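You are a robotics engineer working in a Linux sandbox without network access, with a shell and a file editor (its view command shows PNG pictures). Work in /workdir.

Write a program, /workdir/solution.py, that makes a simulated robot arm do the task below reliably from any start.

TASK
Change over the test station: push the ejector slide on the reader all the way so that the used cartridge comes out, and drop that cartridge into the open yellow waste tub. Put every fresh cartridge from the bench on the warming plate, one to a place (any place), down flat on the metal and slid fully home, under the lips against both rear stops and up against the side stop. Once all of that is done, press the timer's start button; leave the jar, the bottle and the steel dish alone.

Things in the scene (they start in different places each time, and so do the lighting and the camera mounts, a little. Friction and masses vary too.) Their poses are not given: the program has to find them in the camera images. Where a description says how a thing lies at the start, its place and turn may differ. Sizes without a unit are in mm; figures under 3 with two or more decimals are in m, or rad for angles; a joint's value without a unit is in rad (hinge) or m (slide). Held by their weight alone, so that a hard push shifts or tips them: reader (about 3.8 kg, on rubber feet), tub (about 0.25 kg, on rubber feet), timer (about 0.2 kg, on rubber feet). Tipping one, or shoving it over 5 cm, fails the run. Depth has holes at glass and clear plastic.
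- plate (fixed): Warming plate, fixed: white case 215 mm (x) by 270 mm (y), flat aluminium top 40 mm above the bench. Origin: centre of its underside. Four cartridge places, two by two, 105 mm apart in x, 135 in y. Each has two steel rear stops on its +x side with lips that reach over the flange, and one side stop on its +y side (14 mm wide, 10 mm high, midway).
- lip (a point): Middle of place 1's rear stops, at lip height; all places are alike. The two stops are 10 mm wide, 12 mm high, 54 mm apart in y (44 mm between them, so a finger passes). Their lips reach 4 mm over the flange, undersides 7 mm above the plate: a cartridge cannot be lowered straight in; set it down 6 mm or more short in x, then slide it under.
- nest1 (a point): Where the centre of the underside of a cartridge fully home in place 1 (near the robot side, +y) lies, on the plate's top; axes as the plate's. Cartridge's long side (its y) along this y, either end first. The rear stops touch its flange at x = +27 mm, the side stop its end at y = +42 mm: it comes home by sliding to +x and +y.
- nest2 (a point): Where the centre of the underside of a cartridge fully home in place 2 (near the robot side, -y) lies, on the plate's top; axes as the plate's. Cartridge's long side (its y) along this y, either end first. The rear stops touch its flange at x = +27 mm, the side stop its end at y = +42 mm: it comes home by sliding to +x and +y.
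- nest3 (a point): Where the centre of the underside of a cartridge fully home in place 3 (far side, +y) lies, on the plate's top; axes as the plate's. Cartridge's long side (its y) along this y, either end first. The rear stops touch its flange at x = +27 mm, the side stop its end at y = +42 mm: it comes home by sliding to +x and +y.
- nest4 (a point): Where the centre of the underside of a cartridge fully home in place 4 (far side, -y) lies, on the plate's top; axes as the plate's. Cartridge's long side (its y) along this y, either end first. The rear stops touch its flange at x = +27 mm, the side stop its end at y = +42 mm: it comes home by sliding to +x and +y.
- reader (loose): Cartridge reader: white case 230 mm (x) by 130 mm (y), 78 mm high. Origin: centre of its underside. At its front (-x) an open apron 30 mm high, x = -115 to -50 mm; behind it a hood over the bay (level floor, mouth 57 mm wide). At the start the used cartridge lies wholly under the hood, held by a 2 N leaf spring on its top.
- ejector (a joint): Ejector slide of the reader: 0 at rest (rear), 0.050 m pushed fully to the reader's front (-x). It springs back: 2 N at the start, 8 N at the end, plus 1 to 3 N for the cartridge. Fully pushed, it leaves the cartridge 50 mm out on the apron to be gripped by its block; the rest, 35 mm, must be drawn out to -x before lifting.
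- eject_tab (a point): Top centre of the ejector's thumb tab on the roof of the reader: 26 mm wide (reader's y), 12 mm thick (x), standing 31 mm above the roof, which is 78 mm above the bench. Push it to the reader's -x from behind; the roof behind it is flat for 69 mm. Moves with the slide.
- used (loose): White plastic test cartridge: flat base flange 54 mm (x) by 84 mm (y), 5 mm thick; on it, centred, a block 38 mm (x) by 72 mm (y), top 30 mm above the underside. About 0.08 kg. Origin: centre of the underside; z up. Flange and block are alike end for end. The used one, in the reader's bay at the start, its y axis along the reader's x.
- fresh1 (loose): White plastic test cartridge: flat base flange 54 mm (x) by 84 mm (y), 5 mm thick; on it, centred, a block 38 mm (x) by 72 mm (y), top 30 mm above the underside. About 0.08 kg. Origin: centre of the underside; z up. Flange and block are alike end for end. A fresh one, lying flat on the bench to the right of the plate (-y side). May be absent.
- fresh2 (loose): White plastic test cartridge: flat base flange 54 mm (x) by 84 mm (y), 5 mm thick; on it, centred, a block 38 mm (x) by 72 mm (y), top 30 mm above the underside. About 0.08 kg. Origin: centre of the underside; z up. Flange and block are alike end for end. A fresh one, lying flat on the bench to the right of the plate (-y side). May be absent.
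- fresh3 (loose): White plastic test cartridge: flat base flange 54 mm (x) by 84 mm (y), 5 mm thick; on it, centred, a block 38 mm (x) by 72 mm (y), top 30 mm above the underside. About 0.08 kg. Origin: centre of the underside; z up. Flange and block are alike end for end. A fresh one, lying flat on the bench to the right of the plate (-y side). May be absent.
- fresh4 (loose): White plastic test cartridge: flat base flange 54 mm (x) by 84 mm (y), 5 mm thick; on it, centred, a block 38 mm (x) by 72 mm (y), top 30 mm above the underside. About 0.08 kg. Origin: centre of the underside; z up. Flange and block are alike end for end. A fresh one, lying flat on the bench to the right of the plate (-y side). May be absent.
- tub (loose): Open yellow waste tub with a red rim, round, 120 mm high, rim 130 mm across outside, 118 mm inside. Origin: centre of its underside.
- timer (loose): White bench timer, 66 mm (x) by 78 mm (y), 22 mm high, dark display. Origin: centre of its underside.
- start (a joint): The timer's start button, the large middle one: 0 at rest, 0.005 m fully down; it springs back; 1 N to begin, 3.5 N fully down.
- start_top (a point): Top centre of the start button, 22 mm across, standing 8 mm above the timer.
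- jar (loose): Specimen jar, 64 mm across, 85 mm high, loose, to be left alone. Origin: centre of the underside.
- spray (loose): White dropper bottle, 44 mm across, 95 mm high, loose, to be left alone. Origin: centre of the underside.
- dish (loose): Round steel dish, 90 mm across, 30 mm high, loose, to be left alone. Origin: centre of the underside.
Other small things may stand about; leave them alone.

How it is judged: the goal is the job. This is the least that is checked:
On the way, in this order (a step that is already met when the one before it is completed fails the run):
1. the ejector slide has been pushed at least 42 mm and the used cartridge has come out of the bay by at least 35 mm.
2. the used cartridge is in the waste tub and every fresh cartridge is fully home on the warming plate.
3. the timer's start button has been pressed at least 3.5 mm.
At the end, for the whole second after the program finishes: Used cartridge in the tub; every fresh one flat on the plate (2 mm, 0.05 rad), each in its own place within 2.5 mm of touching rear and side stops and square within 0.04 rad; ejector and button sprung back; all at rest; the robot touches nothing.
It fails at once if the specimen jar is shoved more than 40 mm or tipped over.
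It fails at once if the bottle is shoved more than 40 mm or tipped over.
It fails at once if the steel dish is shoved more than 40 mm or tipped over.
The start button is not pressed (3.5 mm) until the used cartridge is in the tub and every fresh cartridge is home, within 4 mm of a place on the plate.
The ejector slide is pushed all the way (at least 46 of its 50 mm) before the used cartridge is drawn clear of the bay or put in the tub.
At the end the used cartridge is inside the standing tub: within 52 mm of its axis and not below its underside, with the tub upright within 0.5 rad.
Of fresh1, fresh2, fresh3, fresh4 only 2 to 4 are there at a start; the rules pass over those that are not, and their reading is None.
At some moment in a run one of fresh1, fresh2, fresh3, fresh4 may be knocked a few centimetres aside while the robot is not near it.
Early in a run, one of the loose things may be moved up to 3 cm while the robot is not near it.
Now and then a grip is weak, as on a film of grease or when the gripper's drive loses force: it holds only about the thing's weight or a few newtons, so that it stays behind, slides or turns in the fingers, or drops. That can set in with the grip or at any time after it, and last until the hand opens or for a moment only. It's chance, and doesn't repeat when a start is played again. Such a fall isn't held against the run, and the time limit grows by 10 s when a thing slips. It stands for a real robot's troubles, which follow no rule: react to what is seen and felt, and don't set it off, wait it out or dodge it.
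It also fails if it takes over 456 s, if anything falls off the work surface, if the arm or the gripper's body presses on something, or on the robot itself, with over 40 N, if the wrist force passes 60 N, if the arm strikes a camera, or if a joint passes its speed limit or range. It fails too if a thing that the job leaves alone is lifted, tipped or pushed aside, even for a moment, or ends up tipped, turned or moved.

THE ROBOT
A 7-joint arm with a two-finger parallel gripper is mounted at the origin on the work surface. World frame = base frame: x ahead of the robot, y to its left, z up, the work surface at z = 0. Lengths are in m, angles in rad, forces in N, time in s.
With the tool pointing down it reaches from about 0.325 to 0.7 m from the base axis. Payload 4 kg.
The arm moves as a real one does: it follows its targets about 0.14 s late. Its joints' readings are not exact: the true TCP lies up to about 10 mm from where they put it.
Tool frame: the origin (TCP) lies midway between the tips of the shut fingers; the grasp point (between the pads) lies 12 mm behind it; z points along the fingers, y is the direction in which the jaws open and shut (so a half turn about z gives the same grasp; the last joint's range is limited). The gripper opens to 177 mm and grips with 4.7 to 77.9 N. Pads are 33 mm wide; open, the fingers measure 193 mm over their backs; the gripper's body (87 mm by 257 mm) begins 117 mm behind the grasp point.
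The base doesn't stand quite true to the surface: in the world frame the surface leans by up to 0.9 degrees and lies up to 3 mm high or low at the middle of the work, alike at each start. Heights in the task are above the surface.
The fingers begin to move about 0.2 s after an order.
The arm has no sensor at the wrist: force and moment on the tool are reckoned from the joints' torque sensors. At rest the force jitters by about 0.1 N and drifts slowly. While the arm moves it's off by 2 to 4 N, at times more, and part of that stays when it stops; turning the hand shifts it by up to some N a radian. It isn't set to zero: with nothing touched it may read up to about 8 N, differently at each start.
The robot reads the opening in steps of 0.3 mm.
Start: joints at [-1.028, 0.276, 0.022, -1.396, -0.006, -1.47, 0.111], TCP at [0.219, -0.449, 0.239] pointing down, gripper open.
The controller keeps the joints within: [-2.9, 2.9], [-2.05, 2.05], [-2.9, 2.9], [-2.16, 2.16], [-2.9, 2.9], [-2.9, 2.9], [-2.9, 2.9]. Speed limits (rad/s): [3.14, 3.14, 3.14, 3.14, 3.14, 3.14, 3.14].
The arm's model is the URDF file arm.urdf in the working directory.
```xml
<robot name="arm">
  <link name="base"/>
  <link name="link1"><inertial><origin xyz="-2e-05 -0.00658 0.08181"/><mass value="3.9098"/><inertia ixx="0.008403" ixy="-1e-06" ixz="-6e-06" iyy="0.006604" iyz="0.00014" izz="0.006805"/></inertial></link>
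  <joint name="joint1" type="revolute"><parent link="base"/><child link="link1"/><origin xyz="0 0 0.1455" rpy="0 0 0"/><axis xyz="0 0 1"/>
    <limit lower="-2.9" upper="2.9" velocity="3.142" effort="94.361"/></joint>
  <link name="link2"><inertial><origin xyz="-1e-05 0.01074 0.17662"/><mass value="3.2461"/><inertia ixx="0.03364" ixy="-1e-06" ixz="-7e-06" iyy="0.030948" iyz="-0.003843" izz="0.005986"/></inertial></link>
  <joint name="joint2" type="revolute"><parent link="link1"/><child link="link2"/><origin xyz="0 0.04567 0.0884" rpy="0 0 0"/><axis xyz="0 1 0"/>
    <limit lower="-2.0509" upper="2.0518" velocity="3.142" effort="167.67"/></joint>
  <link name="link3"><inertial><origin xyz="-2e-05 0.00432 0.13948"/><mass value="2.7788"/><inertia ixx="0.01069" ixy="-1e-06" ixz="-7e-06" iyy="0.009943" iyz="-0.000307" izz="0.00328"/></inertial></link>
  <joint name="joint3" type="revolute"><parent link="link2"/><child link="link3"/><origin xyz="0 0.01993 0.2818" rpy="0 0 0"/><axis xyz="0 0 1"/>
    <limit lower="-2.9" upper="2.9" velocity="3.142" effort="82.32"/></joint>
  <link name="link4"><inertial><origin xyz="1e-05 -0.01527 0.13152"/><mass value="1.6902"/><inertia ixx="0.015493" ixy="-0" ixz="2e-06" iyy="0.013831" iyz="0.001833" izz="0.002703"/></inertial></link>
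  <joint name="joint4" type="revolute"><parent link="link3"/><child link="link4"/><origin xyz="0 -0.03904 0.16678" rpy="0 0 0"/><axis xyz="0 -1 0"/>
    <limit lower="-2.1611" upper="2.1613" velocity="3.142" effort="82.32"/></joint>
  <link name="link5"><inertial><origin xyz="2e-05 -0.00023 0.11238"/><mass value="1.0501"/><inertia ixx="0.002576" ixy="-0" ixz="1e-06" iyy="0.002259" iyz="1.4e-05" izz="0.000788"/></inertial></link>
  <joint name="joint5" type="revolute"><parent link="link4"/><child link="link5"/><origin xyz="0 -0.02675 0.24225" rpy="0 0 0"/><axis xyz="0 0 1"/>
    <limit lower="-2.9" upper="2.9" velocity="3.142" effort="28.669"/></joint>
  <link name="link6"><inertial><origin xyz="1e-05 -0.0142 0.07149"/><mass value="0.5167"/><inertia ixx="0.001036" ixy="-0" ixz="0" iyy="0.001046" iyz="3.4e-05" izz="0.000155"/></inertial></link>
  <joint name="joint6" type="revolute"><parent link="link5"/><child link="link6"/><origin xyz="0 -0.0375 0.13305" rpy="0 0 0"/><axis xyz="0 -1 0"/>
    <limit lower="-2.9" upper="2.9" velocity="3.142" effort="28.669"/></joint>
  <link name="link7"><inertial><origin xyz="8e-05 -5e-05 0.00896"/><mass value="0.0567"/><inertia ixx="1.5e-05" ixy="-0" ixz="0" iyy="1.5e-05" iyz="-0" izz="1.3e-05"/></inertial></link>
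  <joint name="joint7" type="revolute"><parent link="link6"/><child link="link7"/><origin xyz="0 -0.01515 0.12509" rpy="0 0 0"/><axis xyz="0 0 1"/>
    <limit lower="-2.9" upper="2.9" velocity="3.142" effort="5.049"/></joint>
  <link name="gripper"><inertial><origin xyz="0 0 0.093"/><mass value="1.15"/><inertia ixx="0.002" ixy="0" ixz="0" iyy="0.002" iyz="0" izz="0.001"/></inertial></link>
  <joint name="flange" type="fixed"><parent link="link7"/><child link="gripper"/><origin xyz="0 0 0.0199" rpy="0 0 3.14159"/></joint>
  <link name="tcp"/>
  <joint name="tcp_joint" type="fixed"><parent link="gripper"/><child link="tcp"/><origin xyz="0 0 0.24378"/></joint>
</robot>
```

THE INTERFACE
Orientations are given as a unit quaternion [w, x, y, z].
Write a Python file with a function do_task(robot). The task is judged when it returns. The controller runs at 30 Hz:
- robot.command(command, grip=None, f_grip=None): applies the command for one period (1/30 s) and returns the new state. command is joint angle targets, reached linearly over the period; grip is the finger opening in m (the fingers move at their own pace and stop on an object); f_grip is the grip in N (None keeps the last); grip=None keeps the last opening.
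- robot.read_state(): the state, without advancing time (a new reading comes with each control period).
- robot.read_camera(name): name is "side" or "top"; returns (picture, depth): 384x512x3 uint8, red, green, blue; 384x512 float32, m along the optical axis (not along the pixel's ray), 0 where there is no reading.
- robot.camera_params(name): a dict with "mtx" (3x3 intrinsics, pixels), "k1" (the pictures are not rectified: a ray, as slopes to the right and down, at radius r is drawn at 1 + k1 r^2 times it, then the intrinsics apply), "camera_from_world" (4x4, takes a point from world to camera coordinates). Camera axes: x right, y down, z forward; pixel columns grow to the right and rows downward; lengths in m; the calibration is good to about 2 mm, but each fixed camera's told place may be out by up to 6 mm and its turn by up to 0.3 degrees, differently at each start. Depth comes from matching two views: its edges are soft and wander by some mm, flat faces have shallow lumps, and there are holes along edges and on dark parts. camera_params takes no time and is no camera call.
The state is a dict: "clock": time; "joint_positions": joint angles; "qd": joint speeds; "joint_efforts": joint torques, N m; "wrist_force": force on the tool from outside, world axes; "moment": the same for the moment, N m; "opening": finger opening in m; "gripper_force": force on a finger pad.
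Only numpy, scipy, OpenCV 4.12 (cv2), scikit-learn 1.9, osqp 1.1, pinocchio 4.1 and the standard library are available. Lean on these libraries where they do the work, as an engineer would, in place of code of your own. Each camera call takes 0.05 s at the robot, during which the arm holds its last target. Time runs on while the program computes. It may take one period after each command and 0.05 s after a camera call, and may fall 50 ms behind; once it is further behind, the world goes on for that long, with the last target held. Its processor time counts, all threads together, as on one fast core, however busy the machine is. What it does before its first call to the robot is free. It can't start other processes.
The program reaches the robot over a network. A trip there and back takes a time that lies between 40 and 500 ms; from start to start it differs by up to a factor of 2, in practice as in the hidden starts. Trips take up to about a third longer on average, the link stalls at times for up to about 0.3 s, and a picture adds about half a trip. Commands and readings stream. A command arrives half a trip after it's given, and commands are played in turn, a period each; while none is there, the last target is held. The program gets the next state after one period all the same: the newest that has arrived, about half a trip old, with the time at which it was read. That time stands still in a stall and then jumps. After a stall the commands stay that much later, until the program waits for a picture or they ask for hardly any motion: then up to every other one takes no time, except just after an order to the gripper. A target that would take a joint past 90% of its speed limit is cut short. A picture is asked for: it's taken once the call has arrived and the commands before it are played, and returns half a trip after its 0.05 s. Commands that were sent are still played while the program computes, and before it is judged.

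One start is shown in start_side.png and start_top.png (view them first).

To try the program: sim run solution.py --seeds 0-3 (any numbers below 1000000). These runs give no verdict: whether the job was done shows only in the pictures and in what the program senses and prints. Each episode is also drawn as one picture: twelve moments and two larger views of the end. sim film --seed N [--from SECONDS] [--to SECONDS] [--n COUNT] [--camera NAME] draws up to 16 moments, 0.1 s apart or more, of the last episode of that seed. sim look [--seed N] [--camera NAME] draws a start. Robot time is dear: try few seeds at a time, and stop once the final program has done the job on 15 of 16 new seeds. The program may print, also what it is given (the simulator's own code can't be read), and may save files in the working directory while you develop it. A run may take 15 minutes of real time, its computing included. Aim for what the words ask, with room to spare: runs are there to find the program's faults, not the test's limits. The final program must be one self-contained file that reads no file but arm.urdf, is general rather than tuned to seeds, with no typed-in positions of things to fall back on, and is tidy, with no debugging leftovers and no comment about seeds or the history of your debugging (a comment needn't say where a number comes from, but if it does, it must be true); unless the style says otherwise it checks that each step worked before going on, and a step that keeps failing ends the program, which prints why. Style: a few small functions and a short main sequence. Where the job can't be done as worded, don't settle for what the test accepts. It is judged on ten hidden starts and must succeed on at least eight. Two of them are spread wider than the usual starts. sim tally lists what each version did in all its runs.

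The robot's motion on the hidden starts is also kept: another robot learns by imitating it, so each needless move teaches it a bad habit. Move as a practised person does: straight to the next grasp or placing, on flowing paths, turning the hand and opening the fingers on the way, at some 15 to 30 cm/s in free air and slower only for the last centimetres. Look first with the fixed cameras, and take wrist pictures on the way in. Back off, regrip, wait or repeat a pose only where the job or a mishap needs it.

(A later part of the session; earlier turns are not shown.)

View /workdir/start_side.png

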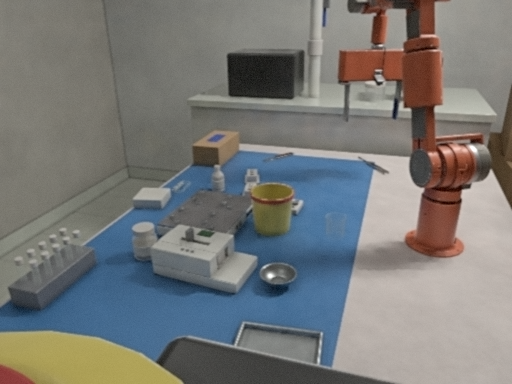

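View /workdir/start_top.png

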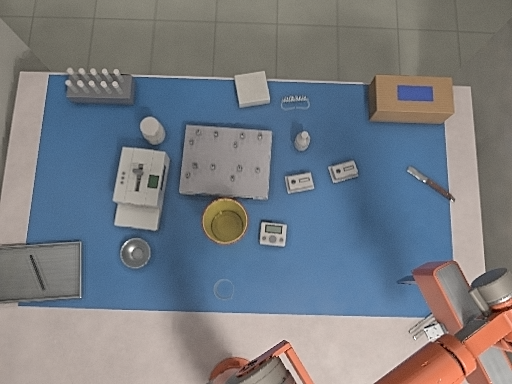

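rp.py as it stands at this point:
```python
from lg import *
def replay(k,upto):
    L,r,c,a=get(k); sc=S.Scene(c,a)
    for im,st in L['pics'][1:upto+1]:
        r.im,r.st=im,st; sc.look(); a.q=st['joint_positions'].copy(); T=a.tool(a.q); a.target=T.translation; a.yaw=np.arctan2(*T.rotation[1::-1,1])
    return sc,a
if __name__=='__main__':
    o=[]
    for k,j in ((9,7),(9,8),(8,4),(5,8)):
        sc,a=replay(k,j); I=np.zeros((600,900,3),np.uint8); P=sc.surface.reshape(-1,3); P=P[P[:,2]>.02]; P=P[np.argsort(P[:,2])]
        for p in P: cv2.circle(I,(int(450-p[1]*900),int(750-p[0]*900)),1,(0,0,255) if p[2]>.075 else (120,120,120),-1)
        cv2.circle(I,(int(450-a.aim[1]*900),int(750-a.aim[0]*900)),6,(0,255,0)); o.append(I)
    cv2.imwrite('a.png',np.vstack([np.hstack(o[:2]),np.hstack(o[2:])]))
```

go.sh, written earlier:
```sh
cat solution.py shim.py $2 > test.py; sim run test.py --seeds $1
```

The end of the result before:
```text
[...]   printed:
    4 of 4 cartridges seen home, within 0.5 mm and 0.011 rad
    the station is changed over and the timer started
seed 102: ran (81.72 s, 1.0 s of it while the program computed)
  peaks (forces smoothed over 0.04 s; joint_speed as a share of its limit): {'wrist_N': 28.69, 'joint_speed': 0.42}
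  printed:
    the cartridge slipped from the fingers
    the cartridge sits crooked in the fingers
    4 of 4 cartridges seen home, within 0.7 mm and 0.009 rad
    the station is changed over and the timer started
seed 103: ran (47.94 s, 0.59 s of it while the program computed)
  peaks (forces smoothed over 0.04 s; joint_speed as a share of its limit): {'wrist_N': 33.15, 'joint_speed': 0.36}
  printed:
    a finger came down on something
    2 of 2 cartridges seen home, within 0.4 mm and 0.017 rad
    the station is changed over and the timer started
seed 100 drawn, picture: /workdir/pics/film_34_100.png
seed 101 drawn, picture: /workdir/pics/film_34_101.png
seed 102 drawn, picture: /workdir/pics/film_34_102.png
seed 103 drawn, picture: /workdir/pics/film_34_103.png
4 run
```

```bash
cd /workdir; cat > ends.py <<'E'
import cv2,sys,glob,numpy as np
o=[]
for s in sys.argv[1:]:
    f=sorted(glob.glob(f'pics/film_*_{s}.png'),key=lambda x:int(x.split('_')[1]))[-1]; I=cv2.imread(f)[675:]
    I=cv2.resize(I[110:350,90:450],None,fx=1.4,fy=1.4,interpolation=2); cv2.putText(I,s,(5,20),0,.7,(0,255,255),2); o.append(I)
cv2.imwrite('a.png',np.vstack([np.hstack(o[i:i+4]) for i in range(0,len(o),4)]))
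E
sim run solution.py --seeds 104-107 | grep -v drawn; python ends.py 100 101 102 103 104 105 106 107
```

View /workdir/a.png

```text
seed 104: ran (38.98 s, 0.68 s of it while the program computed)
  peaks (forces smoothed over 0.04 s; joint_speed as a share of its limit): {'wrist_N': 17.57, 'joint_speed': 0.51}
  printed:
    2 of 2 cartridges seen home, within 0.9 mm and 0.010 rad
    the station is changed over and the timer started
seed 105: ran (84.59 s, 1.15 s of it while the program computed)
  peaks (forces smoothed over 0.04 s; joint_speed as a share of its limit): {'wrist_N': 20.89, 'joint_speed': 0.42}
  printed:
    4 of 4 cartridges seen home, within 2.2 mm and 0.040 rad
    the station is changed over and the timer started
seed 106: ran (70.4 s, 0.81 s of it while the program computed)
  peaks (forces smoothed over 0.04 s; joint_speed as a share of its limit): {'wrist_N': 17.93, 'joint_speed': 0.35}
  printed:
    the cartridge slipped from the fingers
    4 of 4 cartridges seen home, within 0.7 mm and 0.010 rad
    the station is changed over and the timer started
seed 107: ran (38.06 s, 0.69 s of it while the program computed)
  peaks (forces smoothed over 0.04 s; joint_speed as a share of its limit): {'wrist_N': 17.59, 'joint_speed': 0.6}
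  printed:
    2 of 2 cartridges seen home, within 0.7 mm and 0.020 rad
    the station is changed over and the timer started
4 run
```

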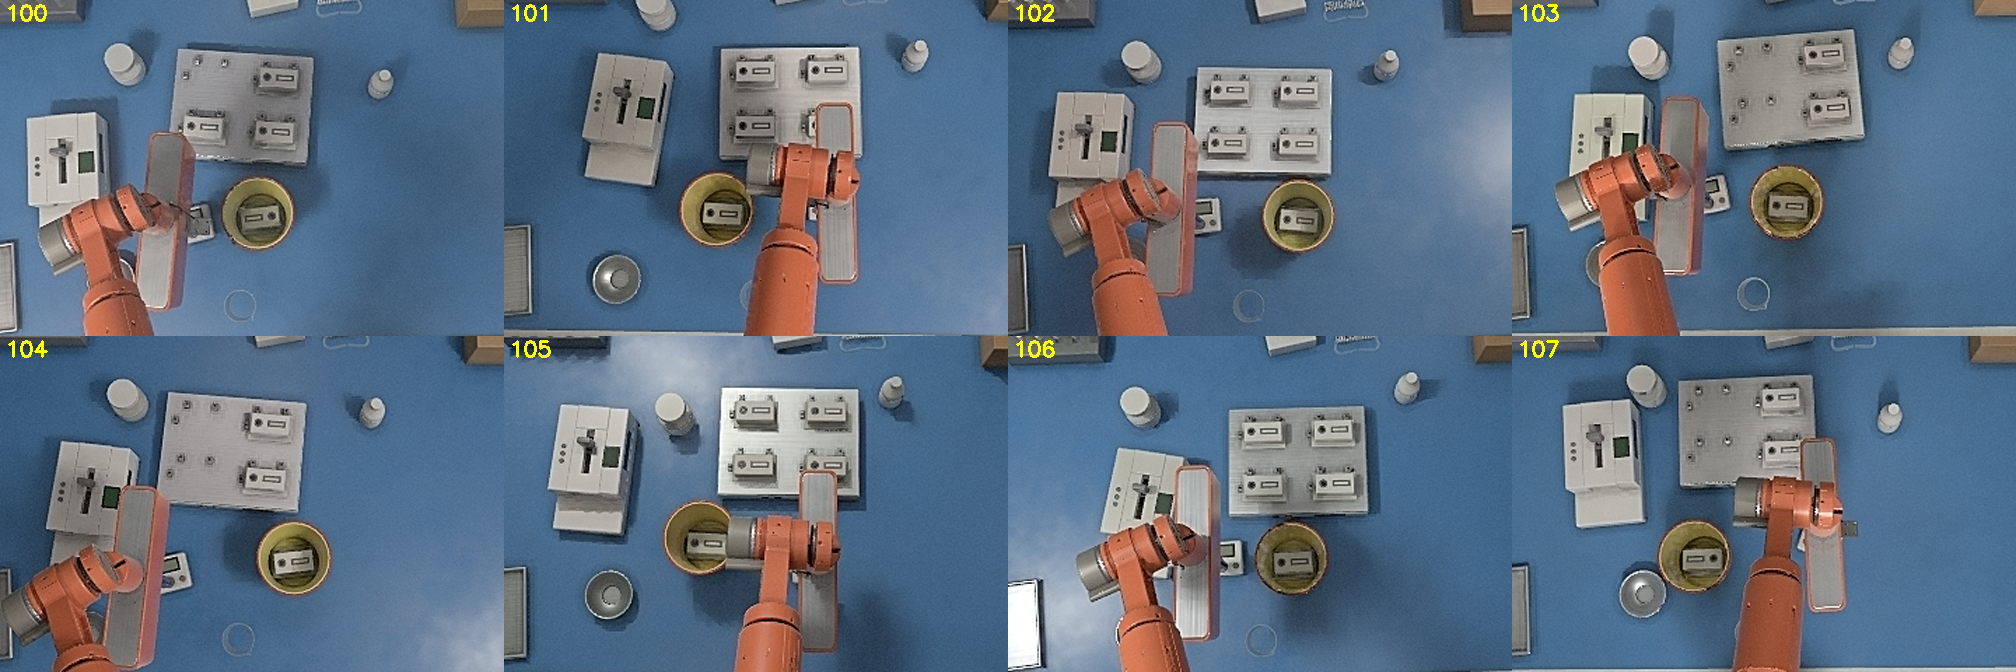

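```bash
cd /workdir; echo "_V=1" > vv.py; sh go.sh 105-105 vv.py | cut -c1-170
```

```text
seed 105: ran (85.87 s, 1.28 s of it while the program computed)
  peaks (forces smoothed over 0.04 s; joint_speed as a share of its limit): {'wrist_N': 20.78, 'joint_speed': 0.44}
  printed:
    0.5  look [ 236.9 -437.3  238.3] 0.28 [11.6  9.8 -5.2]
    0.5 n 4 plate [649.7  -7.2  -9.2] reader [617.7 360.8 -81. ] tub [449.2 141.2   0. ] timer [414.7 -54.5  67.9]
    5.1  look [653.8 359.3 140.2] 0.37 [ 3.2 12.1  1.2]
    7.6  feel from 5.1 True past -2.2 [ 2.  -2.9  0.3] dF [8.3 1.1 9.7] op 0.5
    8.8  look [612.6 359.2 111.1] 0.40 [ 4.8  9.7 -2.9]
    8.9  ejected ('[-8.3 -1.5]', np.float64(0.0))
    12.5  look [510.8 367.7  45.8] 0.45 [ 4.1 10.1 -0.7]
    16.0  look [451.7 161.4 138.9] 0.45 [ 6.8 14.  -0.6]
    21.1  look [ 625.8 -246.8   12.7] 0.44 [ 7.3 12.8 -4. ]
    24.5  feel from 21.4 True past 1.0 [ 0.4 -0.  -1. ] dF [0.4 0.1 4.2] op 37.8
    25.5  feel from 24.5 True past -0.6 [-0.3 -0.6  0. ] dF [-1.5 -3.   2.1] op 37.8
    26.5  feel from 25.5 True past -2.0 [-2.1 -7.9  0.4] dF [-6.  -2.4  2.7] op 37.8
    27.2  look [700.3  61.2  53.4] 0.43 [ 8.4 14.4 -1.1]
    32.0  look [ 496.5 -255.4   15.6] 0.44 [ 8.8 13.3 -3.2]
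    32.1    {0} T [ 458. -413.    0.] N0[-2.1 -0.3 21.9]
    35.0  feel from 32.2 True past -1.3 [ 0.4 -0.7  1.3] dF [-2.5 -0.1  6.6] op 37.8
    36.2  feel from 35.0 True past 0.8 [-0.3  0.8  0.3] dF [ 3.9 -9.8 -4.8] op 37.8
    37.3  feel from 36.2 True past 0.2 [ 0.1 -8.2  0.4] dF [-7.6  1.4  6.8] op 37.8
    38.0  look [594.9  61.5  55.1] 0.43 [ 7.7 13.9 -1.2]
    43.0  look [ 557.  -386.8   14.3] 0.45 [ 9.9  9.1 -4.4]
    43.0    {0, 1} T N1[-1.6 -1.1 20. ] N0[-2.1 -0.3 21.5]
    46.2  feel from 43.3 True past -0.3 [0.4 0.1 0.3] dF [-0.3 -0.5  3.7] op 37.8
    47.3  feel from 46.2 True past 0.2 [ 0.7  0.1 -0.1] dF [-0.5 -3.1  5.1] op 37.8
    48.3  feel from 47.3 True past -0.1 [-0.1 -8.   0.2] dF [-4.8 -4.1 -4.3] op 37.8
    49.1  look [698.3 -72.4  54.4] 0.45 [6.5 7.4 0.4]
    54.0  look [ 416.9 -394.4   14.5] 0.44 [11.1 12.5 -4.6]
    54.1    {0, 1, 2} T N1[-1.6 -1.1 20. ] N2[-0.9 -0.2  9.1] N0[-2.1 -0.3 22.5]
    57.0  feel from 54.2 True past -1.1 [ 0.5 -0.4  1.1] dF [1.  1.  3.9] op 37.8
    58.1  feel from 57.0 True past -0.9 [ 1.5 -0.9  0.1] dF [-0.7 -3.8  3.1] op 37.8
    59.2  feel from 58.1 True past -0.7 [-0.8 -8.   0.3] dF [-3.1 -1.1 -2.6] op 37.8
    59.9  look [593.2 -71.6  55.7] 0.45 [ 7.2 12.4  0.5]
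    62.2  look [ 375.1 -106.4   99.7] 0.47 [ 9.5 12.2 -2.3]
    62.3    {0, 1, 2, 3} T N1[-1.5 -1.  39.8] N2[-0.6 -0.  -4.8] N3[-1.  -0.8  2.6] N0[-2.2  0.3 33.9]
    66.7  look [696.5  58.8  54.5] 0.46 [ 6.9 12.2 -2.3]
    66.7    {0, 1, 2, 3} T N2[-0.9  0.1 11.6] N3[-0.8 -0.6  7.4]
    67.8  feel from 66.8 True past -0.1 [-0.6 -0.1  0.4] dF [-0.  -3.4  2.1] op 38.1
    68.8  feel from 67.8 True past 0.0 [-0.1 -7.8  0.6] dF [-11.3  -2.5   6.9] op 37.8
    69.5  look [699.6  61.   53.6] 0.45 [ 7.2 14.1 -1.2]
    69.7    {0, 1, 2, 3} T N3[-0.8 -0.6  9.3] N2[-0.9  0.   8.7]
    72.3  look [376.8  -5.9 101.6] 0.45 [11.7 12.3 -0.5]
    72.3    {0, 1, 2, 3} T N2[-0.6 -0.  -6.1] N3[-1.  -0.8  2.4] N0[-2.2  0.4 35. ] N1[-1.5 -1.  37. ]
    76.2  look [592.6  58.7  54.4] 0.48 [ 6.9 12.3 -2.7]
    76.3    {0, 1, 2, 3} T N3[-0.9 -0.6 11.5] N2[-0.9 -0.1  8. ]
    77.2  feel from 76.4 True past -1.2 [-0.4 -1.2  0.2] dF [ 0.5 -3.4  2.8] op 38.1
    78.1  feel from 77.2 True past -0.3 [-0.4 -7.9  0.4] dF [-6.2 -6.2  6.6] op 38.1
    78.8  look [594.3  61.9  52.9] 0.46 [ 7.9 11.7  0. ]
    78.9    {0, 1, 2, 3} T N3[-0.9 -0.6 10.6] N2[-0.9 -0.1  8. ]
    81.2  look [373.1  -5.  100. ] 0.47 [10.1 13.  -1.1]
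    81.3    {0, 1, 2, 3} T N3[-1.1 -0.8  3.7] N2[-0.6 -0.  -5.2] N0[-2.2  0.4 35.4] N1[-1.5 -1.  38.6]
    81.3 4 of 4 cartridges seen home, within 2.2 mm and 0.039 rad
    83.0  feel from 81.3 True past -0.4 [2.4 0.3 0.4] dF [-0.6 -0.9  9.9] op 0.5
    84.2  look [397.1 -54.4  71.7] 0.44 [ 8.6 12.6 -5.4]
    84.2    {0, 1, 2, 3} T N2[-0.6 -0.  -3.5] N1[-1.5 -1.  39.5] N0[-2.2  0.4 35.1]
    84.2 the station is changed over and the timer started
    84.3 log 20
seed 105 drawn, picture: /workdir/pics/film_39_105.png
1 run
```

```bash
cd /workdir; cat > t8.py <<'E'
from rp import *
import inspect,textwrap
np.set_printoptions(precision=1)
data=[]
for k in (3,4,5,6,12,13,14,15,16,17,18,19,20):
    L,r,c,a=get(k); sc=S.Scene(c,a); vs=[S.View(c,*p[0]) for p in L['pics'][-2:]]; data.append((sc,vs,[x for v in vs for x in v.find_cartridges(.04,sc.plate,.14)]))
def plate(sc,mode):
    v=sc.view; pose=v.find_face(S.PLATE,.04,*S.WORKSPACE,.6,.02)[1]
    if mode=='depth': return pose
    t={'ratio':(v.red-v.blue)/(v.red+v.blue),'diff':v.red-v.blue,'lin':(v.red/255)**2.2-(v.blue/255)**2.2,'red':v.red}[mode.split()[0]]
    hi=np.median(v.sample(t,pose,.04,(.09,.12),.005)); lo=np.percentile(v.sample(t,pose,.04,(.13,.16),.005),12)
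    e=np.clip(1.5*(2*t-hi-lo)/(hi-lo),-1,1).astype(np.float32)
    if 'grad' in mode:
        out=[]
        R=v.sample(t.astype(np.float32),pose,.04,(.12,.15),.0005,2); gx,gy=np.gradient(cv2.GaussianBlur(R,(0,0),2))
        def pk(p,c): p=p[c-10:c+11]; i=p.argmax(); return (i+S.peak_shift(p,i)-10)*.0005
        fx=[pk(-np.median(gx[:,a:a+240],1),240+215) for a in (50,310)]; yl=pk(np.median(gy[80:440],0),300-270); yh=pk(-np.median(gy[80:440],0),300+270)
        d=np.array([np.mean(fx)-(yh-yl)/2,(yl+yh)/2]); return np.r_[S.to_bench(pose,d),pose[2]+(fx[0]-fx[1])/.13]
    if 'both' in mode:
        d=(pose[0]-.1075-v.camera.position[0])*.04/v.camera.position[2]; p=np.r_[S.to_bench(pose,(-d/2,0)),pose[2]]
        p=v.match(e,.04,(.215+d,.27),p,.005,np.linspace(-.02,.02,5),.002)[0][1]; return np.r_[S.to_bench(p,(d/2,0)),p[2]]
    e[S.to_local(pose,v.points[...,:2])[...,0]<-.09]=0
    return v.match(e,.04,S.PLATE,pose,.005,np.linspace(-.02,.02,5),.002)[0][1]
for mode in ('depth','ratio','diff','lin','ratio both','diff both','red grad','diff grad','ratio grad'):
    m=[]
    for sc,vs,cs in data:
        p=plate(sc,mode); l=np.array([S.to_local(p,x.pose[:2]) for x in cs]); d=l[:,None]-S.NESTS; m+=list(d[np.arange(len(l)),np.linalg.norm(d,axis=2).argmin(1)]*1e3)
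    m=np.array(m); print(mode,m.mean(0),m.std(0).round(2).tolist(),(m-m.mean(0)).min(0),(m-m.mean(0)).max(0))
src=textwrap.dedent(inspect.getsource(S.View.fit_marks))
hp="    window=window/cv2.GaussianBlur(window,(0,0),%s)*1; template=template/cv2.GaussianBlur(template,(0,0),%s)\n    try:"
cl="    window=window/cv2.GaussianBlur(cv2.morphologyEx(cv2.GaussianBlur(window,(0,0),1.5),cv2.MORPH_CLOSE,np.ones((%d,%d))),(0,0),3)\n    try:"
for name,rep in (('base','    try:'),('hp4',hp%(4,4)),('hp8',hp%(8,8)),('cl',cl%(19,19))):
  for mg in (.004,.007):
    exec(src.replace("    try:",rep).replace("- 0.004",f"- np.array([{mg},.003])"),S.__dict__); S.View.fit_marks=S.fit_marks
    m=np.array([sc.misfit(x) for sc,vs,_ in data for v in vs for x in v.find_cartridges(.04,sc.plate,.14)])*1e3
    print(name,mg,len(m),m.mean(0),m.std(0).round(2).tolist(),m.min(0),m.max(0))
sc,vs,_=data[-1]; o=[np.hstack([v.sample(v.green,n,.07,(.04,.055),.00025,2)[::-1,::-1] for n in sc.nests]) for v in vs]
cv2.imwrite('a.png',np.clip(np.vstack(o),0,255).astype(np.uint8))
E
python t8.py
```

View /workdir/a.png

```text
depth [ 0.9 -0.5] [0.62, 0.44] [-1.  -0.9] [1.2 0.8]
ratio [-0.1  0.1] [0.61, 0.43] [-2.1 -1. ] [0.9 0.8]
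diff [-1.7  0.7] [1.87, 0.92] [-3.3 -2.1] [3.  1.7]
lin [-3.2  3.1] [2.48, 3.73] [-3.4 -9. ] [5.4 4. ]
ratio both [0.2 0. ] [0.55, 0.43] [-1.8 -0.8] [0.8 0.9]
diff both [0.7 0.7] [0.97, 0.9] [-1.5 -2. ] [1.5 1.5]
red grad [ 0.7 -0.2] [0.64, 0.46] [-1.5 -0.8] [1.2 1. ]
diff grad [1.5 0.4] [0.77, 0.76] [-1.5 -1. ] [2.2 2.1]
ratio grad [0.7 0.1] [0.43, 0.43] [-0.9 -0.9] [1.  1.1]
base 0.004 73 [-0.1 -0.1 -2.2] [0.6, 0.42, 12.54] [ -2.2  -1.2 -24.7] [ 0.7  0.7 38.8]
base 0.007 73 [-0.1 -0.1 -2.6] [0.6, 0.42, 13.26] [ -2.2  -1.1 -26.5] [ 0.7  0.7 39.8]
hp4 0.004 71 [-0.  -0.  -6.1] [0.64, 0.42, 16.59] [ -2.8  -0.9 -33.4] [ 0.9  0.8 53.3]
hp4 0.007 71 [-0.1 -0.  -6.3] [0.64, 0.42, 16.16] [ -2.8  -0.9 -33.9] [ 0.9  0.8 52.2]
hp8 0.004 73 [-0.1 -0.1 -2.6] [0.63, 0.39, 14.86] [ -2.3  -1.  -27.9] [ 0.8  0.6 42.2]
hp8 0.007 73 [-0.1 -0.1 -2.5] [0.63, 0.4, 13.94] [ -2.3  -1.  -28.5] [ 0.8  0.6 40.4]
cl 0.004 73 [-0.1 -0.2 -2.3] [0.62, 0.41, 12.11] [ -2.2  -1.1 -23. ] [ 0.8  0.7 39.6]
cl 0.007 73 [-0.1 -0.2 -2.5] [0.63, 0.41, 12.8] [ -2.2  -1.1 -27.4] [ 0.8  0.7 39.6]
```

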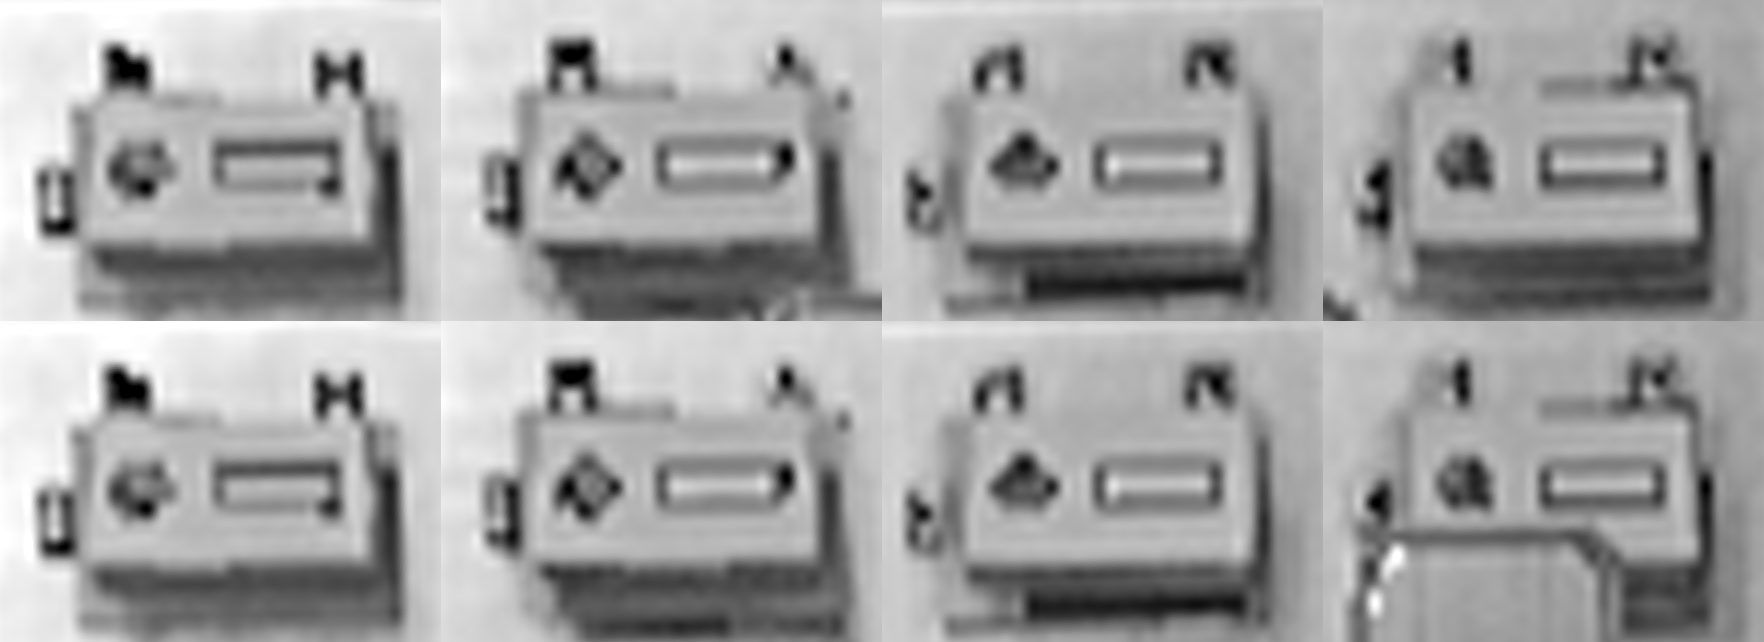

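```bash
cd /workdir && cat -n solution.py | sed -n 1,470p
```

```bash
cd /workdir && cat -n solution.py | sed -n 470,950p
```

```bash
cd /workdir && cat t8.py; cat ed.py; cat ends.py; sim tally
```

```text
     1	"""Change over the test station: eject and discard the used cartridge, load the warming plate,
     2	start the timer.
     3	
     4	Positions are in the bench frame: the world as the top camera sees it, levelled so that the bench
     5	is z = 0. A pose is (x, y, yaw). Each picture also shows the hand, which ties the arm to that frame.
     6	"""
     7	from collections import Counter, deque, namedtuple
     8	
     9	import cv2
    10	import numpy as np
    11	import pinocchio as pin
    12	from scipy.spatial import cKDTree
    13	
    14	cv2.setNumThreads(1)
    15	
    16	# Things: sizes, heights above the bench, and places in each thing's own frame.
    17	BLOCK, BLOCK_TOP = (0.038, 0.072), 0.030
    18	FLANGE_HALF_LENGTH = 0.042
    19	PLATE, PLATE_TOP = (0.215, 0.270), 0.040
    20	NESTS = np.array([(0.049, 0.067), (-0.056, 0.067), (0.049, -0.068), (-0.056, -0.068)])
    21	ROOF, ROOF_TOP, APRON_TOP, TAB_TOP = (0.165, 0.130), 0.078, 0.030, 0.109
    22	MOUTH_X, TAB_BACK_X, STROKE = -0.0825, 0.0135, 0.050  # from the middle of the roof
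    23	TUB_RADIUS, TUB_TOP = 0.065, 0.120
    24	TIMER, TIMER_TOP = (0.066, 0.078), 0.022
    25	BUTTON, BUTTON_DOWN = (-0.016, 0.0), 0.025
    26	# Marks on top faces, drawn in turn: (x, y, size in x, size in y, corner radius, darkness).
    27	CARTRIDGE_MARKS = [(0, 0.020, 0.013, 0.013, 0.0065, 1.0), (0, -0.014, 0.013, 0.034, 0, 0.7),
    28	                   (0, -0.014, 0.008, 0.028, 0, 0.1)]
    29	TIMER_MARKS = [(0.014, 0, 0.025, 0.051, 0, 1.0), (0.014, 0, 0.019, 0.044, 0, 0.4),
    30	               (-0.016, 0, 0.022, 0.022, 0.011, 0.4), (-0.016, 0.026, 0.011, 0.011, 0.0055, 0.6),
    31	               (-0.016, -0.026, 0.011, 0.011, 0.0055, 0.6)]
    32	
    33	# Hand: the grey panel on top of its body, and the fingers.
    34	PANEL, PANEL_HEIGHT = (0.044, 0.244), 0.2438
    35	PAD_HALF_WIDTH, FINGER_THICKNESS = 0.0165, 0.008
    36	GRIP_FORCE, OPENING = 20.0, 0.062
    37	GRIP_HEIGHT = 0.015  # fingertips above a cartridge's underside, which clears the stops
    38	
    39	# Motion.
    40	DT = 1 / 30
    41	SPEED, ACCELERATION, BRAKING, TURN_RATE = 0.28, 0.8, 0.48, 1.6
    42	CORNER = 0.040
    43	SERVO_LEAD = 0.06  # seconds by which targets run ahead, against the arm's lag
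    44	CRUISE_HEIGHT = 0.100
    45	ARM_HEIGHT = 0.135  # whatever is seen above this is the arm
    46	SET_DOWN_SHORT = np.array([0.012, 0.006])
    47	TRIES = 5
    48	WORKSPACE = np.array([0.49, 0.0, 0.0]), (0.26, 0.52)  # middle and half size of the area searched
    49	UP = np.array([0.0, 0.0, 1.0])
    50	
    51	Cartridge = namedtuple("Cartridge", "pose z flat size")  # z: height of the underside
    52	Grasp = namedtuple("Grasp", "tip yaw opening highest")  # highest: top of what is under the fingers
    53	# A guarded end of a move: contact may come `within` this distance of the end. From there on the
    54	# target is at most `lead` ahead of the hand, which bounds the force however slow the link is.
    55	Guard = namedtuple("Guard", "within lead force approach", defaults=[SPEED])
    56	
    57	
    58	class Mishap(Exception):
    59	    """A step went wrong and can be tried again after a fresh look."""
    60	
    61	
    62	class Failure(Exception):
    63	    """The job cannot go on."""
    64	
    65	
    66	# ---------------------------------------------------------------- geometry
    67	
    68	def rotation(angle):
    69	    c, s = np.cos(angle), np.sin(angle)
    70	    return np.array([[c, -s], [s, c]])
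    71	
    72	
    73	def to_bench(pose, xy):
    74	    return np.asarray(xy) @ rotation(pose[2]).T + pose[:2]
    75	
    76	
    77	def to_local(pose, xy):
    78	    return (np.asarray(xy) - pose[:2]) @ rotation(pose[2])
    79	
    80	
    81	def apart(a, b):
    82	    return np.linalg.norm(a[:2] - b[:2])
    83	
    84	
    85	def axis(angle):
    86	    return np.array([np.cos(angle), np.sin(angle), 0.0])
    87	
    88	
    89	def half_turn_wrap(angle):
    90	    return (angle + np.pi / 2) % np.pi - np.pi / 2
    91	
    92	
    93	def grid(half, step):
    94	    """Points covering +-half about the origin; rows run along x, columns along y."""
    95	    n = np.round(np.broadcast_to(half, 2) / step).astype(int)
    96	    return np.moveaxis(np.mgrid[-n[0]:n[0] + 1, -n[1]:n[1] + 1], 0, -1) * step
    97	
    98	
    99	def patch(xy, half, z):
   100	    """A few points covering a level square."""
   101	    points = grid(half, half / 4).reshape(-1, 2) + xy[:2]
   102	    return np.c_[points, np.full(len(points), z)]
   103	
   104	
   105	def outside(xy, size, radius=0.0):
   106	    """Signed distance to a centred, rounded rectangle."""
   107	    dx = np.abs(xy[..., 0]) - size[0] / 2 + radius
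   108	    dy = np.abs(xy[..., 1]) - size[1] / 2 + radius
   109	    corner = np.hypot(np.maximum(dx, 0), np.maximum(dy, 0))
   110	    return corner + np.minimum(np.maximum(dx, dy), 0) - radius
   111	
   112	
   113	def peak_shift(values, i):
   114	    """Where, relative to index i, a parabola through the neighbouring values peaks."""
   115	    if not 0 < i < len(values) - 1:
   116	        return 0.0
   117	    a, b, c = values[i - 1:i + 2]
   118	    return float(np.clip((c - a) / max(2 * (2 * b - a - c), 1e-9), -0.5, 0.5))
   119	
   120	
   121	def rounded_path(points, step=0.001):
   122	    """Evenly spaced points along a polyline with rounded corners, and their arc lengths."""
   123	    points = np.array(points)
   124	    points = points[np.r_[True, np.linalg.norm(np.diff(points, axis=0), axis=1) > 1e-5]]
   125	    legs = np.diff(points, axis=0)
   126	    lengths = np.linalg.norm(legs, axis=1)
   127	    shares = np.full(len(legs), 0.5)
   128	    shares[[0, -1]] = 0.65
   129	    cuts = legs * np.minimum(CORNER / lengths, shares)[:, None]
   130	    u = np.linspace(0, 1, 60)[:, None]
   131	    bends = [p - before * (1 - u) ** 2 + after * u ** 2
   132	             for p, before, after in zip(points[1:-1], cuts, cuts[1:])]
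   133	    curve = np.vstack([points[:1], *bends, points[-1:]])
   134	    arc = np.r_[0, np.cumsum(np.linalg.norm(np.diff(curve, axis=0), axis=1))]
   135	    even = np.linspace(0, arc[-1], int(arc[-1] / step) + 3)
   136	    return np.column_stack([np.interp(even, arc, c) for c in curve.T]), even
   137	
   138	
   139	# ---------------------------------------------------------------- vision
   140	
   141	class Camera:
   142	    """The top camera. Its first picture fixes the bench frame."""
   143	
   144	    def __init__(self, robot):
   145	        self.robot = robot
   146	        params = robot.camera_params("top")
   147	        self.focal, self.centre = np.diag(params["mtx"])[:2], params["mtx"][:2, 2]
   148	        self.k1 = params["k1"]
   149	        drawn = (np.dstack(np.meshgrid(np.arange(512), np.arange(384))) - self.centre) / self.focal
   150	        slopes = drawn
   151	        for _ in range(3):
   152	            slopes = drawn / (1 + self.k1 * (slopes ** 2).sum(-1, keepdims=True))
   153	        rays = np.dstack([slopes, np.ones((384, 512))])
   154	        world_from_camera = np.linalg.inv(params["camera_from_world"])
   155	        picture, depth = robot.read_camera("top")
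   156	        points = (rays * depth[..., None])[::3, ::3][depth[::3, ::3] > 0]
   157	        self.bench = self.level(points @ world_from_camera[:3, :3].T + world_from_camera[:3, 3])
   158	        bench_from_camera = np.linalg.inv(self.bench) @ world_from_camera
   159	        self.axes, self.position = bench_from_camera[:3, :3], bench_from_camera[:3, 3]
   160	        self.rays = (rays @ self.axes.T).astype(np.float32)
   161	        self.first = View(self, picture, depth)
   162	
   163	    @staticmethod
   164	    def level(points):
   165	        """World-from-bench transform, from a plane fitted to the surface within the arm's reach."""
   166	        x, y, z = points.T
   167	        points = points[(x > 0.25) & (x < 0.75) & (abs(y) < 0.45) & (abs(z) < 0.03)]
   168	        terms = np.c_[points[:, :2], np.ones(len(points))]
   169	        plane = np.array([0, 0, np.median(points[:, 2])])
   170	        for tolerance in (0.012, 0.006, 0.004, 0.004):
   171	            near = abs(terms @ plane - points[:, 2]) < tolerance
   172	            plane = np.linalg.lstsq(terms[near], points[near, 2], rcond=None)[0]
   173	        return pin.SE3(pin.exp3(np.array([plane[1], -plane[0], 0])), plane[2] * UP).homogeneous
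   174	
   175	    def project(self, xy, z):
   176	        points = np.concatenate([xy, np.full(xy.shape[:-1] + (1,), z)], -1)
   177	        seen = (points - self.position) @ self.axes
   178	        slopes = seen[..., :2] / seen[..., 2:]
   179	        slopes *= 1 + self.k1 * (slopes[..., :1] ** 2 + slopes[..., 1:] ** 2)
   180	        return (slopes * self.focal + self.centre).astype(np.float32)
   181	
   182	    def take(self):
   183	        return View(self, *self.robot.read_camera("top"))
   184	
   185	
   186	class View:
   187	    """One picture, with the bench-frame point behind each pixel."""
   188	
   189	    def __init__(self, camera, picture, depth):
   190	        self.camera = camera
   191	        self.red, self.green, self.blue = cv2.split(picture.astype(np.float32) + 1)
   192	        filled = np.where(depth > 0, depth, cv2.medianBlur(depth, 3))
   193	        filled[filled <= 0] = np.nan
   194	        self.points = camera.rays * filled[..., None] + camera.position.astype(np.float32)
   195	        self.height = np.ascontiguousarray(self.points[..., 2])
   196	        self.arm = cv2.dilate((self.height > ARM_HEIGHT).astype(np.uint8), np.ones((7, 7)))
   197	
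   198	    def smooth_points(self):
   199	        """The points with depth speckle removed; holes count as bench."""
   200	        height = cv2.medianBlur(np.nan_to_num(self.height), 5)
   201	        rays, position = self.camera.rays, self.camera.position.astype(np.float32)
   202	        return position + rays * ((height - position[2]) / rays[..., 2])[..., None]
   203	
   204	    def sample(self, image, pose, z, half, step, method=cv2.INTER_LINEAR):
   205	        """The image as it lies on the level plane at height z, in a patch about the pose."""
   206	        return cv2.remap(image, self.camera.project(to_bench(pose, grid(half, step)), z), None, method)
   207	
   208	    def hidden(self, pose, z, size):
   209	        """Whether the arm covers part of a level rectangle."""
   210	        return self.sample(self.arm, pose, z, np.divide(size, 2), 0.004).mean() > 0.1
   211	
   212	    def level_evidence(self, z, below, above):
   213	        """+1 where a face at height z shows, -1 where the camera sees lower, 0 where it can't tell."""
   214	        evidence = np.clip((self.height - z + below) / (0.6 * below), -1, 1)
   215	        return np.where((self.height < z + above) & (self.arm == 0), evidence, 0).astype(np.float32)
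   216	
   217	    def match(self, evidence, z, size, pose, reach, turns, step, radius=0.0, count=1):
   218	        """The best places near the pose for an outline on the plane z, as (score, pose)."""
   219	        half = np.hypot(*size) / 2 + 0.010
   220	        window = self.sample(evidence, np.r_[pose[:2], 0], z, half + np.asarray(reach), step)
   221	        cells = grid(half, step).astype(np.float32)
   222	        scores = []
   223	        for turn in turns:
   224	            distance = outside(cells @ rotation(pose[2] + turn).astype(np.float32), size, radius)
   225	            kernel = np.clip(-distance / step, -1, 1) * np.clip((0.010 - distance) / step, 0, 1)
   226	            kernel = (kernel / abs(kernel).sum()).astype(np.float32)
   227	            scores.append(cv2.matchTemplate(window, kernel, cv2.TM_CCORR))
   228	        scores = np.array(scores)
   229	        best, found = scores.max(0), []
   230	        for _ in range(count):
   231	            i, j = np.unravel_index(best.argmax(), best.shape)
   232	            k = scores[:, i, j].argmax()
   233	            cell = [i + peak_shift(scores[k, :, j], i), j + peak_shift(scores[k, i], j)]
   234	            turn = np.interp(k + peak_shift(scores[:, i, j], k), range(len(turns)), turns)
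   235	            shift = (cell - (np.array(best.shape) - 1) / 2) * step
   236	            found.append((best[i, j], pose + np.r_[shift, turn]))
   237	            cv2.circle(best, (int(j), int(i)), int(0.04 / step), -1, -1)
   238	        return found
   239	
   240	    def find_face(self, size, z, pose, reach, swing, below):
   241	        """Score and pose of a box's top face, searched coarsely and then finely."""
   242	        evidence = self.level_evidence(z, below, 0.008)
   243	        z -= below / 2  # midway down the strip of wall that counts as face
   244	        turns = np.arange(-swing, swing + 0.01, 0.1)
   245	        pose = self.match(evidence, z, size, pose, reach, turns, 0.005)[0][1]
   246	        return self.match(evidence, z, size, pose, 0.008, np.linspace(-0.06, 0.06, 7), 0.002)[0]
   247	
   248	    def find_plate(self):
   249	        """Score and pose of the plate: from depth, then from its colour edges against the mat."""
   250	        score, pose = self.find_face(PLATE, PLATE_TOP, *WORKSPACE, 0.6, 0.02)
   251	        tint = (self.red - self.blue) / (self.red + self.blue)
   252	        metal = np.median(self.sample(tint, pose, PLATE_TOP, (0.09, 0.12), 0.005))
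   253	        mat = np.percentile(self.sample(tint, pose, PLATE_TOP, (0.13, 0.16), 0.005), 12)
   254	        if metal - mat > 0.1:
   255	            evidence = np.clip(1.5 * (2 * tint - metal - mat) / (metal - mat), -1, 1).astype(np.float32)
   256	            evidence[to_local(pose, self.points[..., :2])[..., 0] < -0.09] = 0  # the front wall shows here
   257	            pose = self.match(evidence, PLATE_TOP, PLATE, pose, 0.005, np.linspace(-0.02, 0.02, 5), 0.002)[0][1]
   258	        return score, pose
   259	
   260	    def fit_marks(self, marks, size, z, pose, turns):
   261	        """Correlation and refined pose of the marks on a top face, which may lie turned."""
   262	        step, slack = 0.001, 6
   263	        half = np.divide(size, 2) - 0.004
   264	        cells = grid(half, step)
   265	        template = np.ones(cells.shape[:2], np.float32)
   266	        for x, y, length, width, radius, darkness in marks:
   267	            cover = np.clip(0.5 - outside(cells - (x, y), (length, width), radius) / step, 0, 1)
   268	            template += cover * (1 - darkness - template)
   269	        template = cv2.GaussianBlur(template, (0, 0), 1.2)
   270	        options = []
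   271	        for turn in turns:
   272	            turned = pose + (0, 0, turn)
   273	            window = self.sample(self.green, turned, z, half + slack * step, step, cv2.INTER_CUBIC)
   274	            _, score, _, corner = cv2.minMaxLoc(cv2.matchTemplate(window, template, cv2.TM_CCOEFF_NORMED))
   275	            options.append((score, corner, window, turned))
   276	        score, corner, window, pose = max(options, key=lambda option: option[0])
   277	        if score < 0.4:
   278	            return score, pose
   279	        try:
   280	            score, warp = cv2.findTransformECC(
   281	                template, window, np.float32([[1, 0, corner[0]], [0, 1, corner[1]]]),
   282	                cv2.MOTION_EUCLIDEAN, (cv2.TERM_CRITERIA_COUNT, 16, 0), None, 7)
   283	        except cv2.error:
   284	            return 0.0, pose
   285	        middle = (np.array(template.shape[::-1]) - 1) / 2
   286	        shift = (warp @ np.r_[middle, 1] - middle - slack)[::-1] * step
   287	        return score, np.r_[to_bench(pose, shift), pose[2] - np.arctan2(warp[1, 0], warp[0, 0])]
   288	
   289	    def find_cartridges(self, ground, around, reach):
   290	        """The upright cartridges in plain sight on a surface at height `ground`."""
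   291	        z = ground + BLOCK_TOP
   292	        evidence = self.level_evidence(z, 0.013, 0.014 if ground else 0.008)
   293	        turns = np.arange(-8, 8) * np.pi / 16
   294	        found = []
   295	        for score, pose in self.match(evidence, z, BLOCK, around, reach, turns, 0.004, count=8):
   296	            if score < 0.4 or self.hidden(pose, z, BLOCK):
   297	                continue
   298	            top = np.nanmedian(self.sample(self.height, pose, z, (0.012, 0.028), 0.002))
   299	            flat = abs(top - z) < 0.0045
   300	            top = z if flat else top
   301	            score, pose = self.fit_marks(CARTRIDGE_MARKS, BLOCK, top, pose, (0, np.pi))
   302	            if score > 0.66:
   303	                found.append(Cartridge(pose, top - BLOCK_TOP, flat, BLOCK))
   304	        return found
   305	
   306	    def find_timer(self, around, reach):
   307	        evidence = self.level_evidence(TIMER_TOP, 0.011, 0.006)
   308	        turns = np.arange(-4, 4) * np.pi / 16
   309	        fits = [self.fit_marks(TIMER_MARKS, TIMER, TIMER_TOP, pose, np.arange(4) * np.pi / 2)
   310	                for _, pose in self.match(evidence, TIMER_TOP, TIMER, around, reach, turns, 0.004, count=3)]
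   311	        return max(fits, key=lambda fit: fit[0])
   312	
   313	    def find_tub(self, around, reach):
   314	        """Score and pose of the best yellow disc that has a high rim."""
   315	        yellow = (self.red + self.green - 2 * self.blue) / (self.red + self.green + 2 * self.blue)
   316	        evidence = np.clip((yellow - 0.09) / 0.1, -1, 1) * (self.arm == 0)
   317	        size = (2 * TUB_RADIUS, 2 * TUB_RADIUS)
   318	        for score, pose in self.match(evidence, TUB_TOP, size, around, reach, [0], 0.003, TUB_RADIUS, 6):
   319	            if np.mean(self.sample(self.height, pose, TUB_TOP, TUB_RADIUS, 0.003) > 0.085) > 0.03:
   320	                return score, pose
   321	        return 0.0, around
   322	
   323	    def find_hand(self, panel, yaw):
   324	        """How far the grey panel on the hand is seen from where the arm puts it, or None."""
   325	        step, slack = 0.001, 30
   326	        pose = np.r_[panel[:2], yaw - np.pi / 2]
   327	        redness = (self.red - self.green) / (self.red + self.green)
   328	        heights, tints = (self.sample(image, pose, panel[2], (0.015, 0.11), 0.002)
   329	                          for image in (self.height, redness))
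   330	        on_panel = abs(heights - panel[2]) < 0.022
   331	        if on_panel.sum() < 150:
   332	            return None
   333	        z, grey = np.median(heights[on_panel]), np.median(tints[on_panel])
   334	        half = np.divide(PANEL, 2) + slack * step
   335	        above = self.sample(self.height, pose, z, half, step) - z
   336	        beyond = (self.sample(redness, pose, z, half, step, cv2.INTER_CUBIC) - grey) / 0.15  # the orange rim
   337	        covered = cv2.dilate((above > 0.015).astype(np.uint8), np.ones((13, 13))) > 0
   338	        beyond = np.ma.masked_where(covered | (above < -0.035), beyond.clip(0, 1))
   339	        across = np.ma.hstack([beyond[:, slack + 10:slack + 80], beyond[:, -slack - 80:-slack - 10]])
   340	        edge = np.r_[np.full(6, -1 / 6), 0, np.full(3, 1 / 3), np.zeros(3)]
   341	        shift = []
   342	        for strip in (across, beyond[slack + 8:-slack - 8].T):
   343	            profile = np.where(strip.count(1) >= 10, np.ma.median(strip, axis=1).filled(0), np.nan)
   344	            high, low = (np.nan_to_num(np.correlate(profile, e, "same")).clip(0) for e in (edge, edge[::-1]))
   345	            scores = high[-2 * slack - 1:] + low[:2 * slack + 1]
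   346	            i = 6 + scores[6:-6].argmax()
   347	            if scores[i] < 0.15:
   348	                return None
   349	            shift.append((i + peak_shift(scores, i) - slack) * step)
   350	        return np.r_[to_bench(pose, shift), z] - panel
   351	
   352	
   353	class Scene:
   354	    """What is known of the things on the bench, kept up to date picture by picture."""
   355	
   356	    def __init__(self, camera, arm):
   357	        self.camera, self.arm = camera, arm
   358	        self.view = view = camera.first
   359	        self.covered = view.arm > 0
   360	        self.surface = np.where(self.covered[..., None], 0, view.smooth_points())
   361	        self.ground = None  # lowest height seen at each pixel since stock was taken
   362	        self.plate = self.require("plate", view.find_plate())
   363	        self.reader = self.require("reader", view.find_face(ROOF, ROOF_TOP, *WORKSPACE, 0.7, 0.012))
   364	        self.tub = self.require("tub", view.find_tub(*WORKSPACE))
   365	        self.timer = self.require("timer", view.find_timer(*WORKSPACE))
   366	        self.nests = [np.r_[xy, self.plate[2]] for xy in to_bench(self.plate, NESTS)]
   367	        self.taken, self.seatings, self.discarded = set(), Counter(), False
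   368	        self.find_cartridges()
   369	        self.fresh, self.count = self.cartridges, len(self.cartridges)
   370	        arm.calibrate(view)
   371	
   372	    @staticmethod
   373	    def require(name, fit):
   374	        if fit[0] < 0.35:
   375	            raise Failure(f"the {name} is not in sight")
   376	        return fit[1]
   377	
   378	    def look(self):
   379	        """Take a picture and update the arm's offset and all that the picture shows."""
   380	        self.view = view = self.camera.take()
   381	        self.arm.calibrate(view)
   382	        fingers = np.linalg.norm(view.points[..., :2] - self.arm.tip[:2], axis=-1) < 0.05
   383	        self.covered = (view.arm > 0) | fingers & (view.height > self.arm.tip[2] - 0.03)
   384	        self.surface[~self.covered] = view.smooth_points()[~self.covered]
   385	        if self.ground is not None:
   386	            self.ground = np.minimum(self.ground, self.surface[..., 2])
   387	        score, pose = view.find_tub(self.tub, 0.045)
   388	        if score > 0.5:
   389	            self.tub = pose
   390	        if not view.hidden(self.timer, TIMER_TOP, TIMER):
   391	            score, pose = view.find_timer(self.timer, 0.045)
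   392	            if score > 0.75:
   393	                self.timer = pose
   394	        floor = view.sample(view.height, self.tub, 0.02, 0.026, 0.003)
   395	        if not view.hidden(self.tub, 0.02, (0.06, 0.06)):
   396	            self.discarded = bool(np.mean((floor > 0.018) & (floor < 0.1)) > 0.4)
   397	        self.find_cartridges()
   398	
   399	    def take_stock(self):
   400	        """Count the fresh cartridges and note the bench's heights, before anything can fall."""
   401	        self.fresh = max(self.cartridges, self.fresh, key=len)
   402	        self.count, self.ground = len(self.fresh), self.surface[..., 2].copy()
   403	        if not self.count:
   404	            raise Failure("no fresh cartridge is in sight")
   405	
   406	    def find_reader(self):
   407	        """With the hand over the reader its fit is rough, so only a clear move of it is taken up."""
   408	        score, pose = self.view.find_face(ROOF, ROOF_TOP, self.reader, 0.045, 0.3, 0.012)
   409	        if score > 0.2 and (apart(pose, self.reader) > 0.0045 or abs(pose[2] - self.reader[2]) > 0.07):
   410	            self.reader = pose
   411	
   412	    def find_cartridges(self):
   413	        """List the upright cartridges in sight outside the tub, and note which nests are taken."""
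   414	        view = self.view
   415	        found = view.find_cartridges(0, *WORKSPACE) + view.find_cartridges(PLATE_TOP, self.plate, 0.14)
   416	        self.cartridges = [c for c in found if apart(c.pose, self.tub) > TUB_RADIUS
   417	                           and (c.z > 0.01 or apart(c.pose, self.timer) > 0.04)]
   418	        for i, nest in enumerate(self.nests):
   419	            if any(self.nest_of(cartridge) == i for cartridge in self.cartridges):
   420	                self.taken.add(i)
   421	            elif np.mean(view.sample(view.height, nest, PLATE_TOP, 0.012, 0.003) < PLATE_TOP + 0.015) > 0.9:
   422	                self.taken.discard(i)
   423	
   424	    def nest_of(self, cartridge):
   425	        """The nest in or by which a cartridge lies on the plate, or None."""
   426	        distances = [apart(cartridge.pose, nest) for nest in self.nests]
   427	        on_plate = abs(cartridge.z - PLATE_TOP) < 0.015
   428	        return int(np.argmin(distances)) if on_plate and min(distances) < 0.05 else None
   429	
   430	    def free_nest(self):
   431	        """The next nest to fill: the farthest of those needed, so that nothing is carried over another."""
   432	        def crowded(i):
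   433	            return any(np.all(abs(to_local(self.nests[i], c.pose[:2])) < (0.08, 0.11))
   434	                       for c in self.cartridges if c.z > 0.02 and apart(c.pose, self.arm.aim) > 0.03)
   435	
   436	        free = [i for i in range(len(NESTS)) if i not in self.taken]
   437	        free = [i for i in free if not crowded(i)] or free
   438	        if not free:
   439	            raise Failure("no place on the plate is free")
   440	        return free[-max(self.count - len(self.taken), 1):][0]
   441	
   442	    def misfit(self, cartridge):
   443	        """Shift and turn of a cartridge from its nest's home; None unless it lies flat in one."""
   444	        i = self.nest_of(cartridge)
   445	        if i is None or not cartridge.flat:
   446	            return None
   447	        nest = self.nests[i]
   448	        return np.r_[to_local(nest, cartridge.pose[:2]), half_turn_wrap(cartridge.pose[2] - nest[2])]
   449	
   450	    def is_home(self, cartridge):
   451	        """One that was felt home twice gets more room: the gap then seen is the camera's error."""
   452	        misfit = self.misfit(cartridge)
   453	        if misfit is None:
   454	            return False
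   455	        gap, turn = (0.0018, 0.036) if self.seatings[self.nest_of(cartridge)] < 2 else (0.0025, 0.045)
   456	        return -gap < misfit[:2].min() and misfit[:2].max() < 0.003 and abs(misfit[2]) < turn
   457	
   458	    def loose(self):
   459	        """The cartridges in sight that are not home, those on or near the plate first."""
   460	        loose = [cartridge for cartridge in self.cartridges if not self.is_home(cartridge)]
   461	        return sorted(loose, key=lambda cartridge: apart(cartridge.pose, self.plate))
   462	
   463	    def find_ejected(self):
   464	        """The used cartridge on the reader's apron, or None."""
   465	        z = APRON_TOP + BLOCK_TOP
   466	        evidence = self.view.level_evidence(z, 0.013, 0.008)
   467	        evidence[outside(to_local(self.reader, self.view.points[..., :2]), ROOF) < 0.004] = 0
   468	        around = np.r_[to_bench(self.reader, (MOUTH_X - 0.03, 0)), self.reader[2] + np.pi / 2]
   469	        score, pose = self.view.match(evidence, z - 0.006, BLOCK, around, 0.04, [0], 0.002)[0]
   470	        if self.ahead_of_mouth(pose) > FLANGE_HALF_LENGTH:  # clear of the bay, so free to have turned
```

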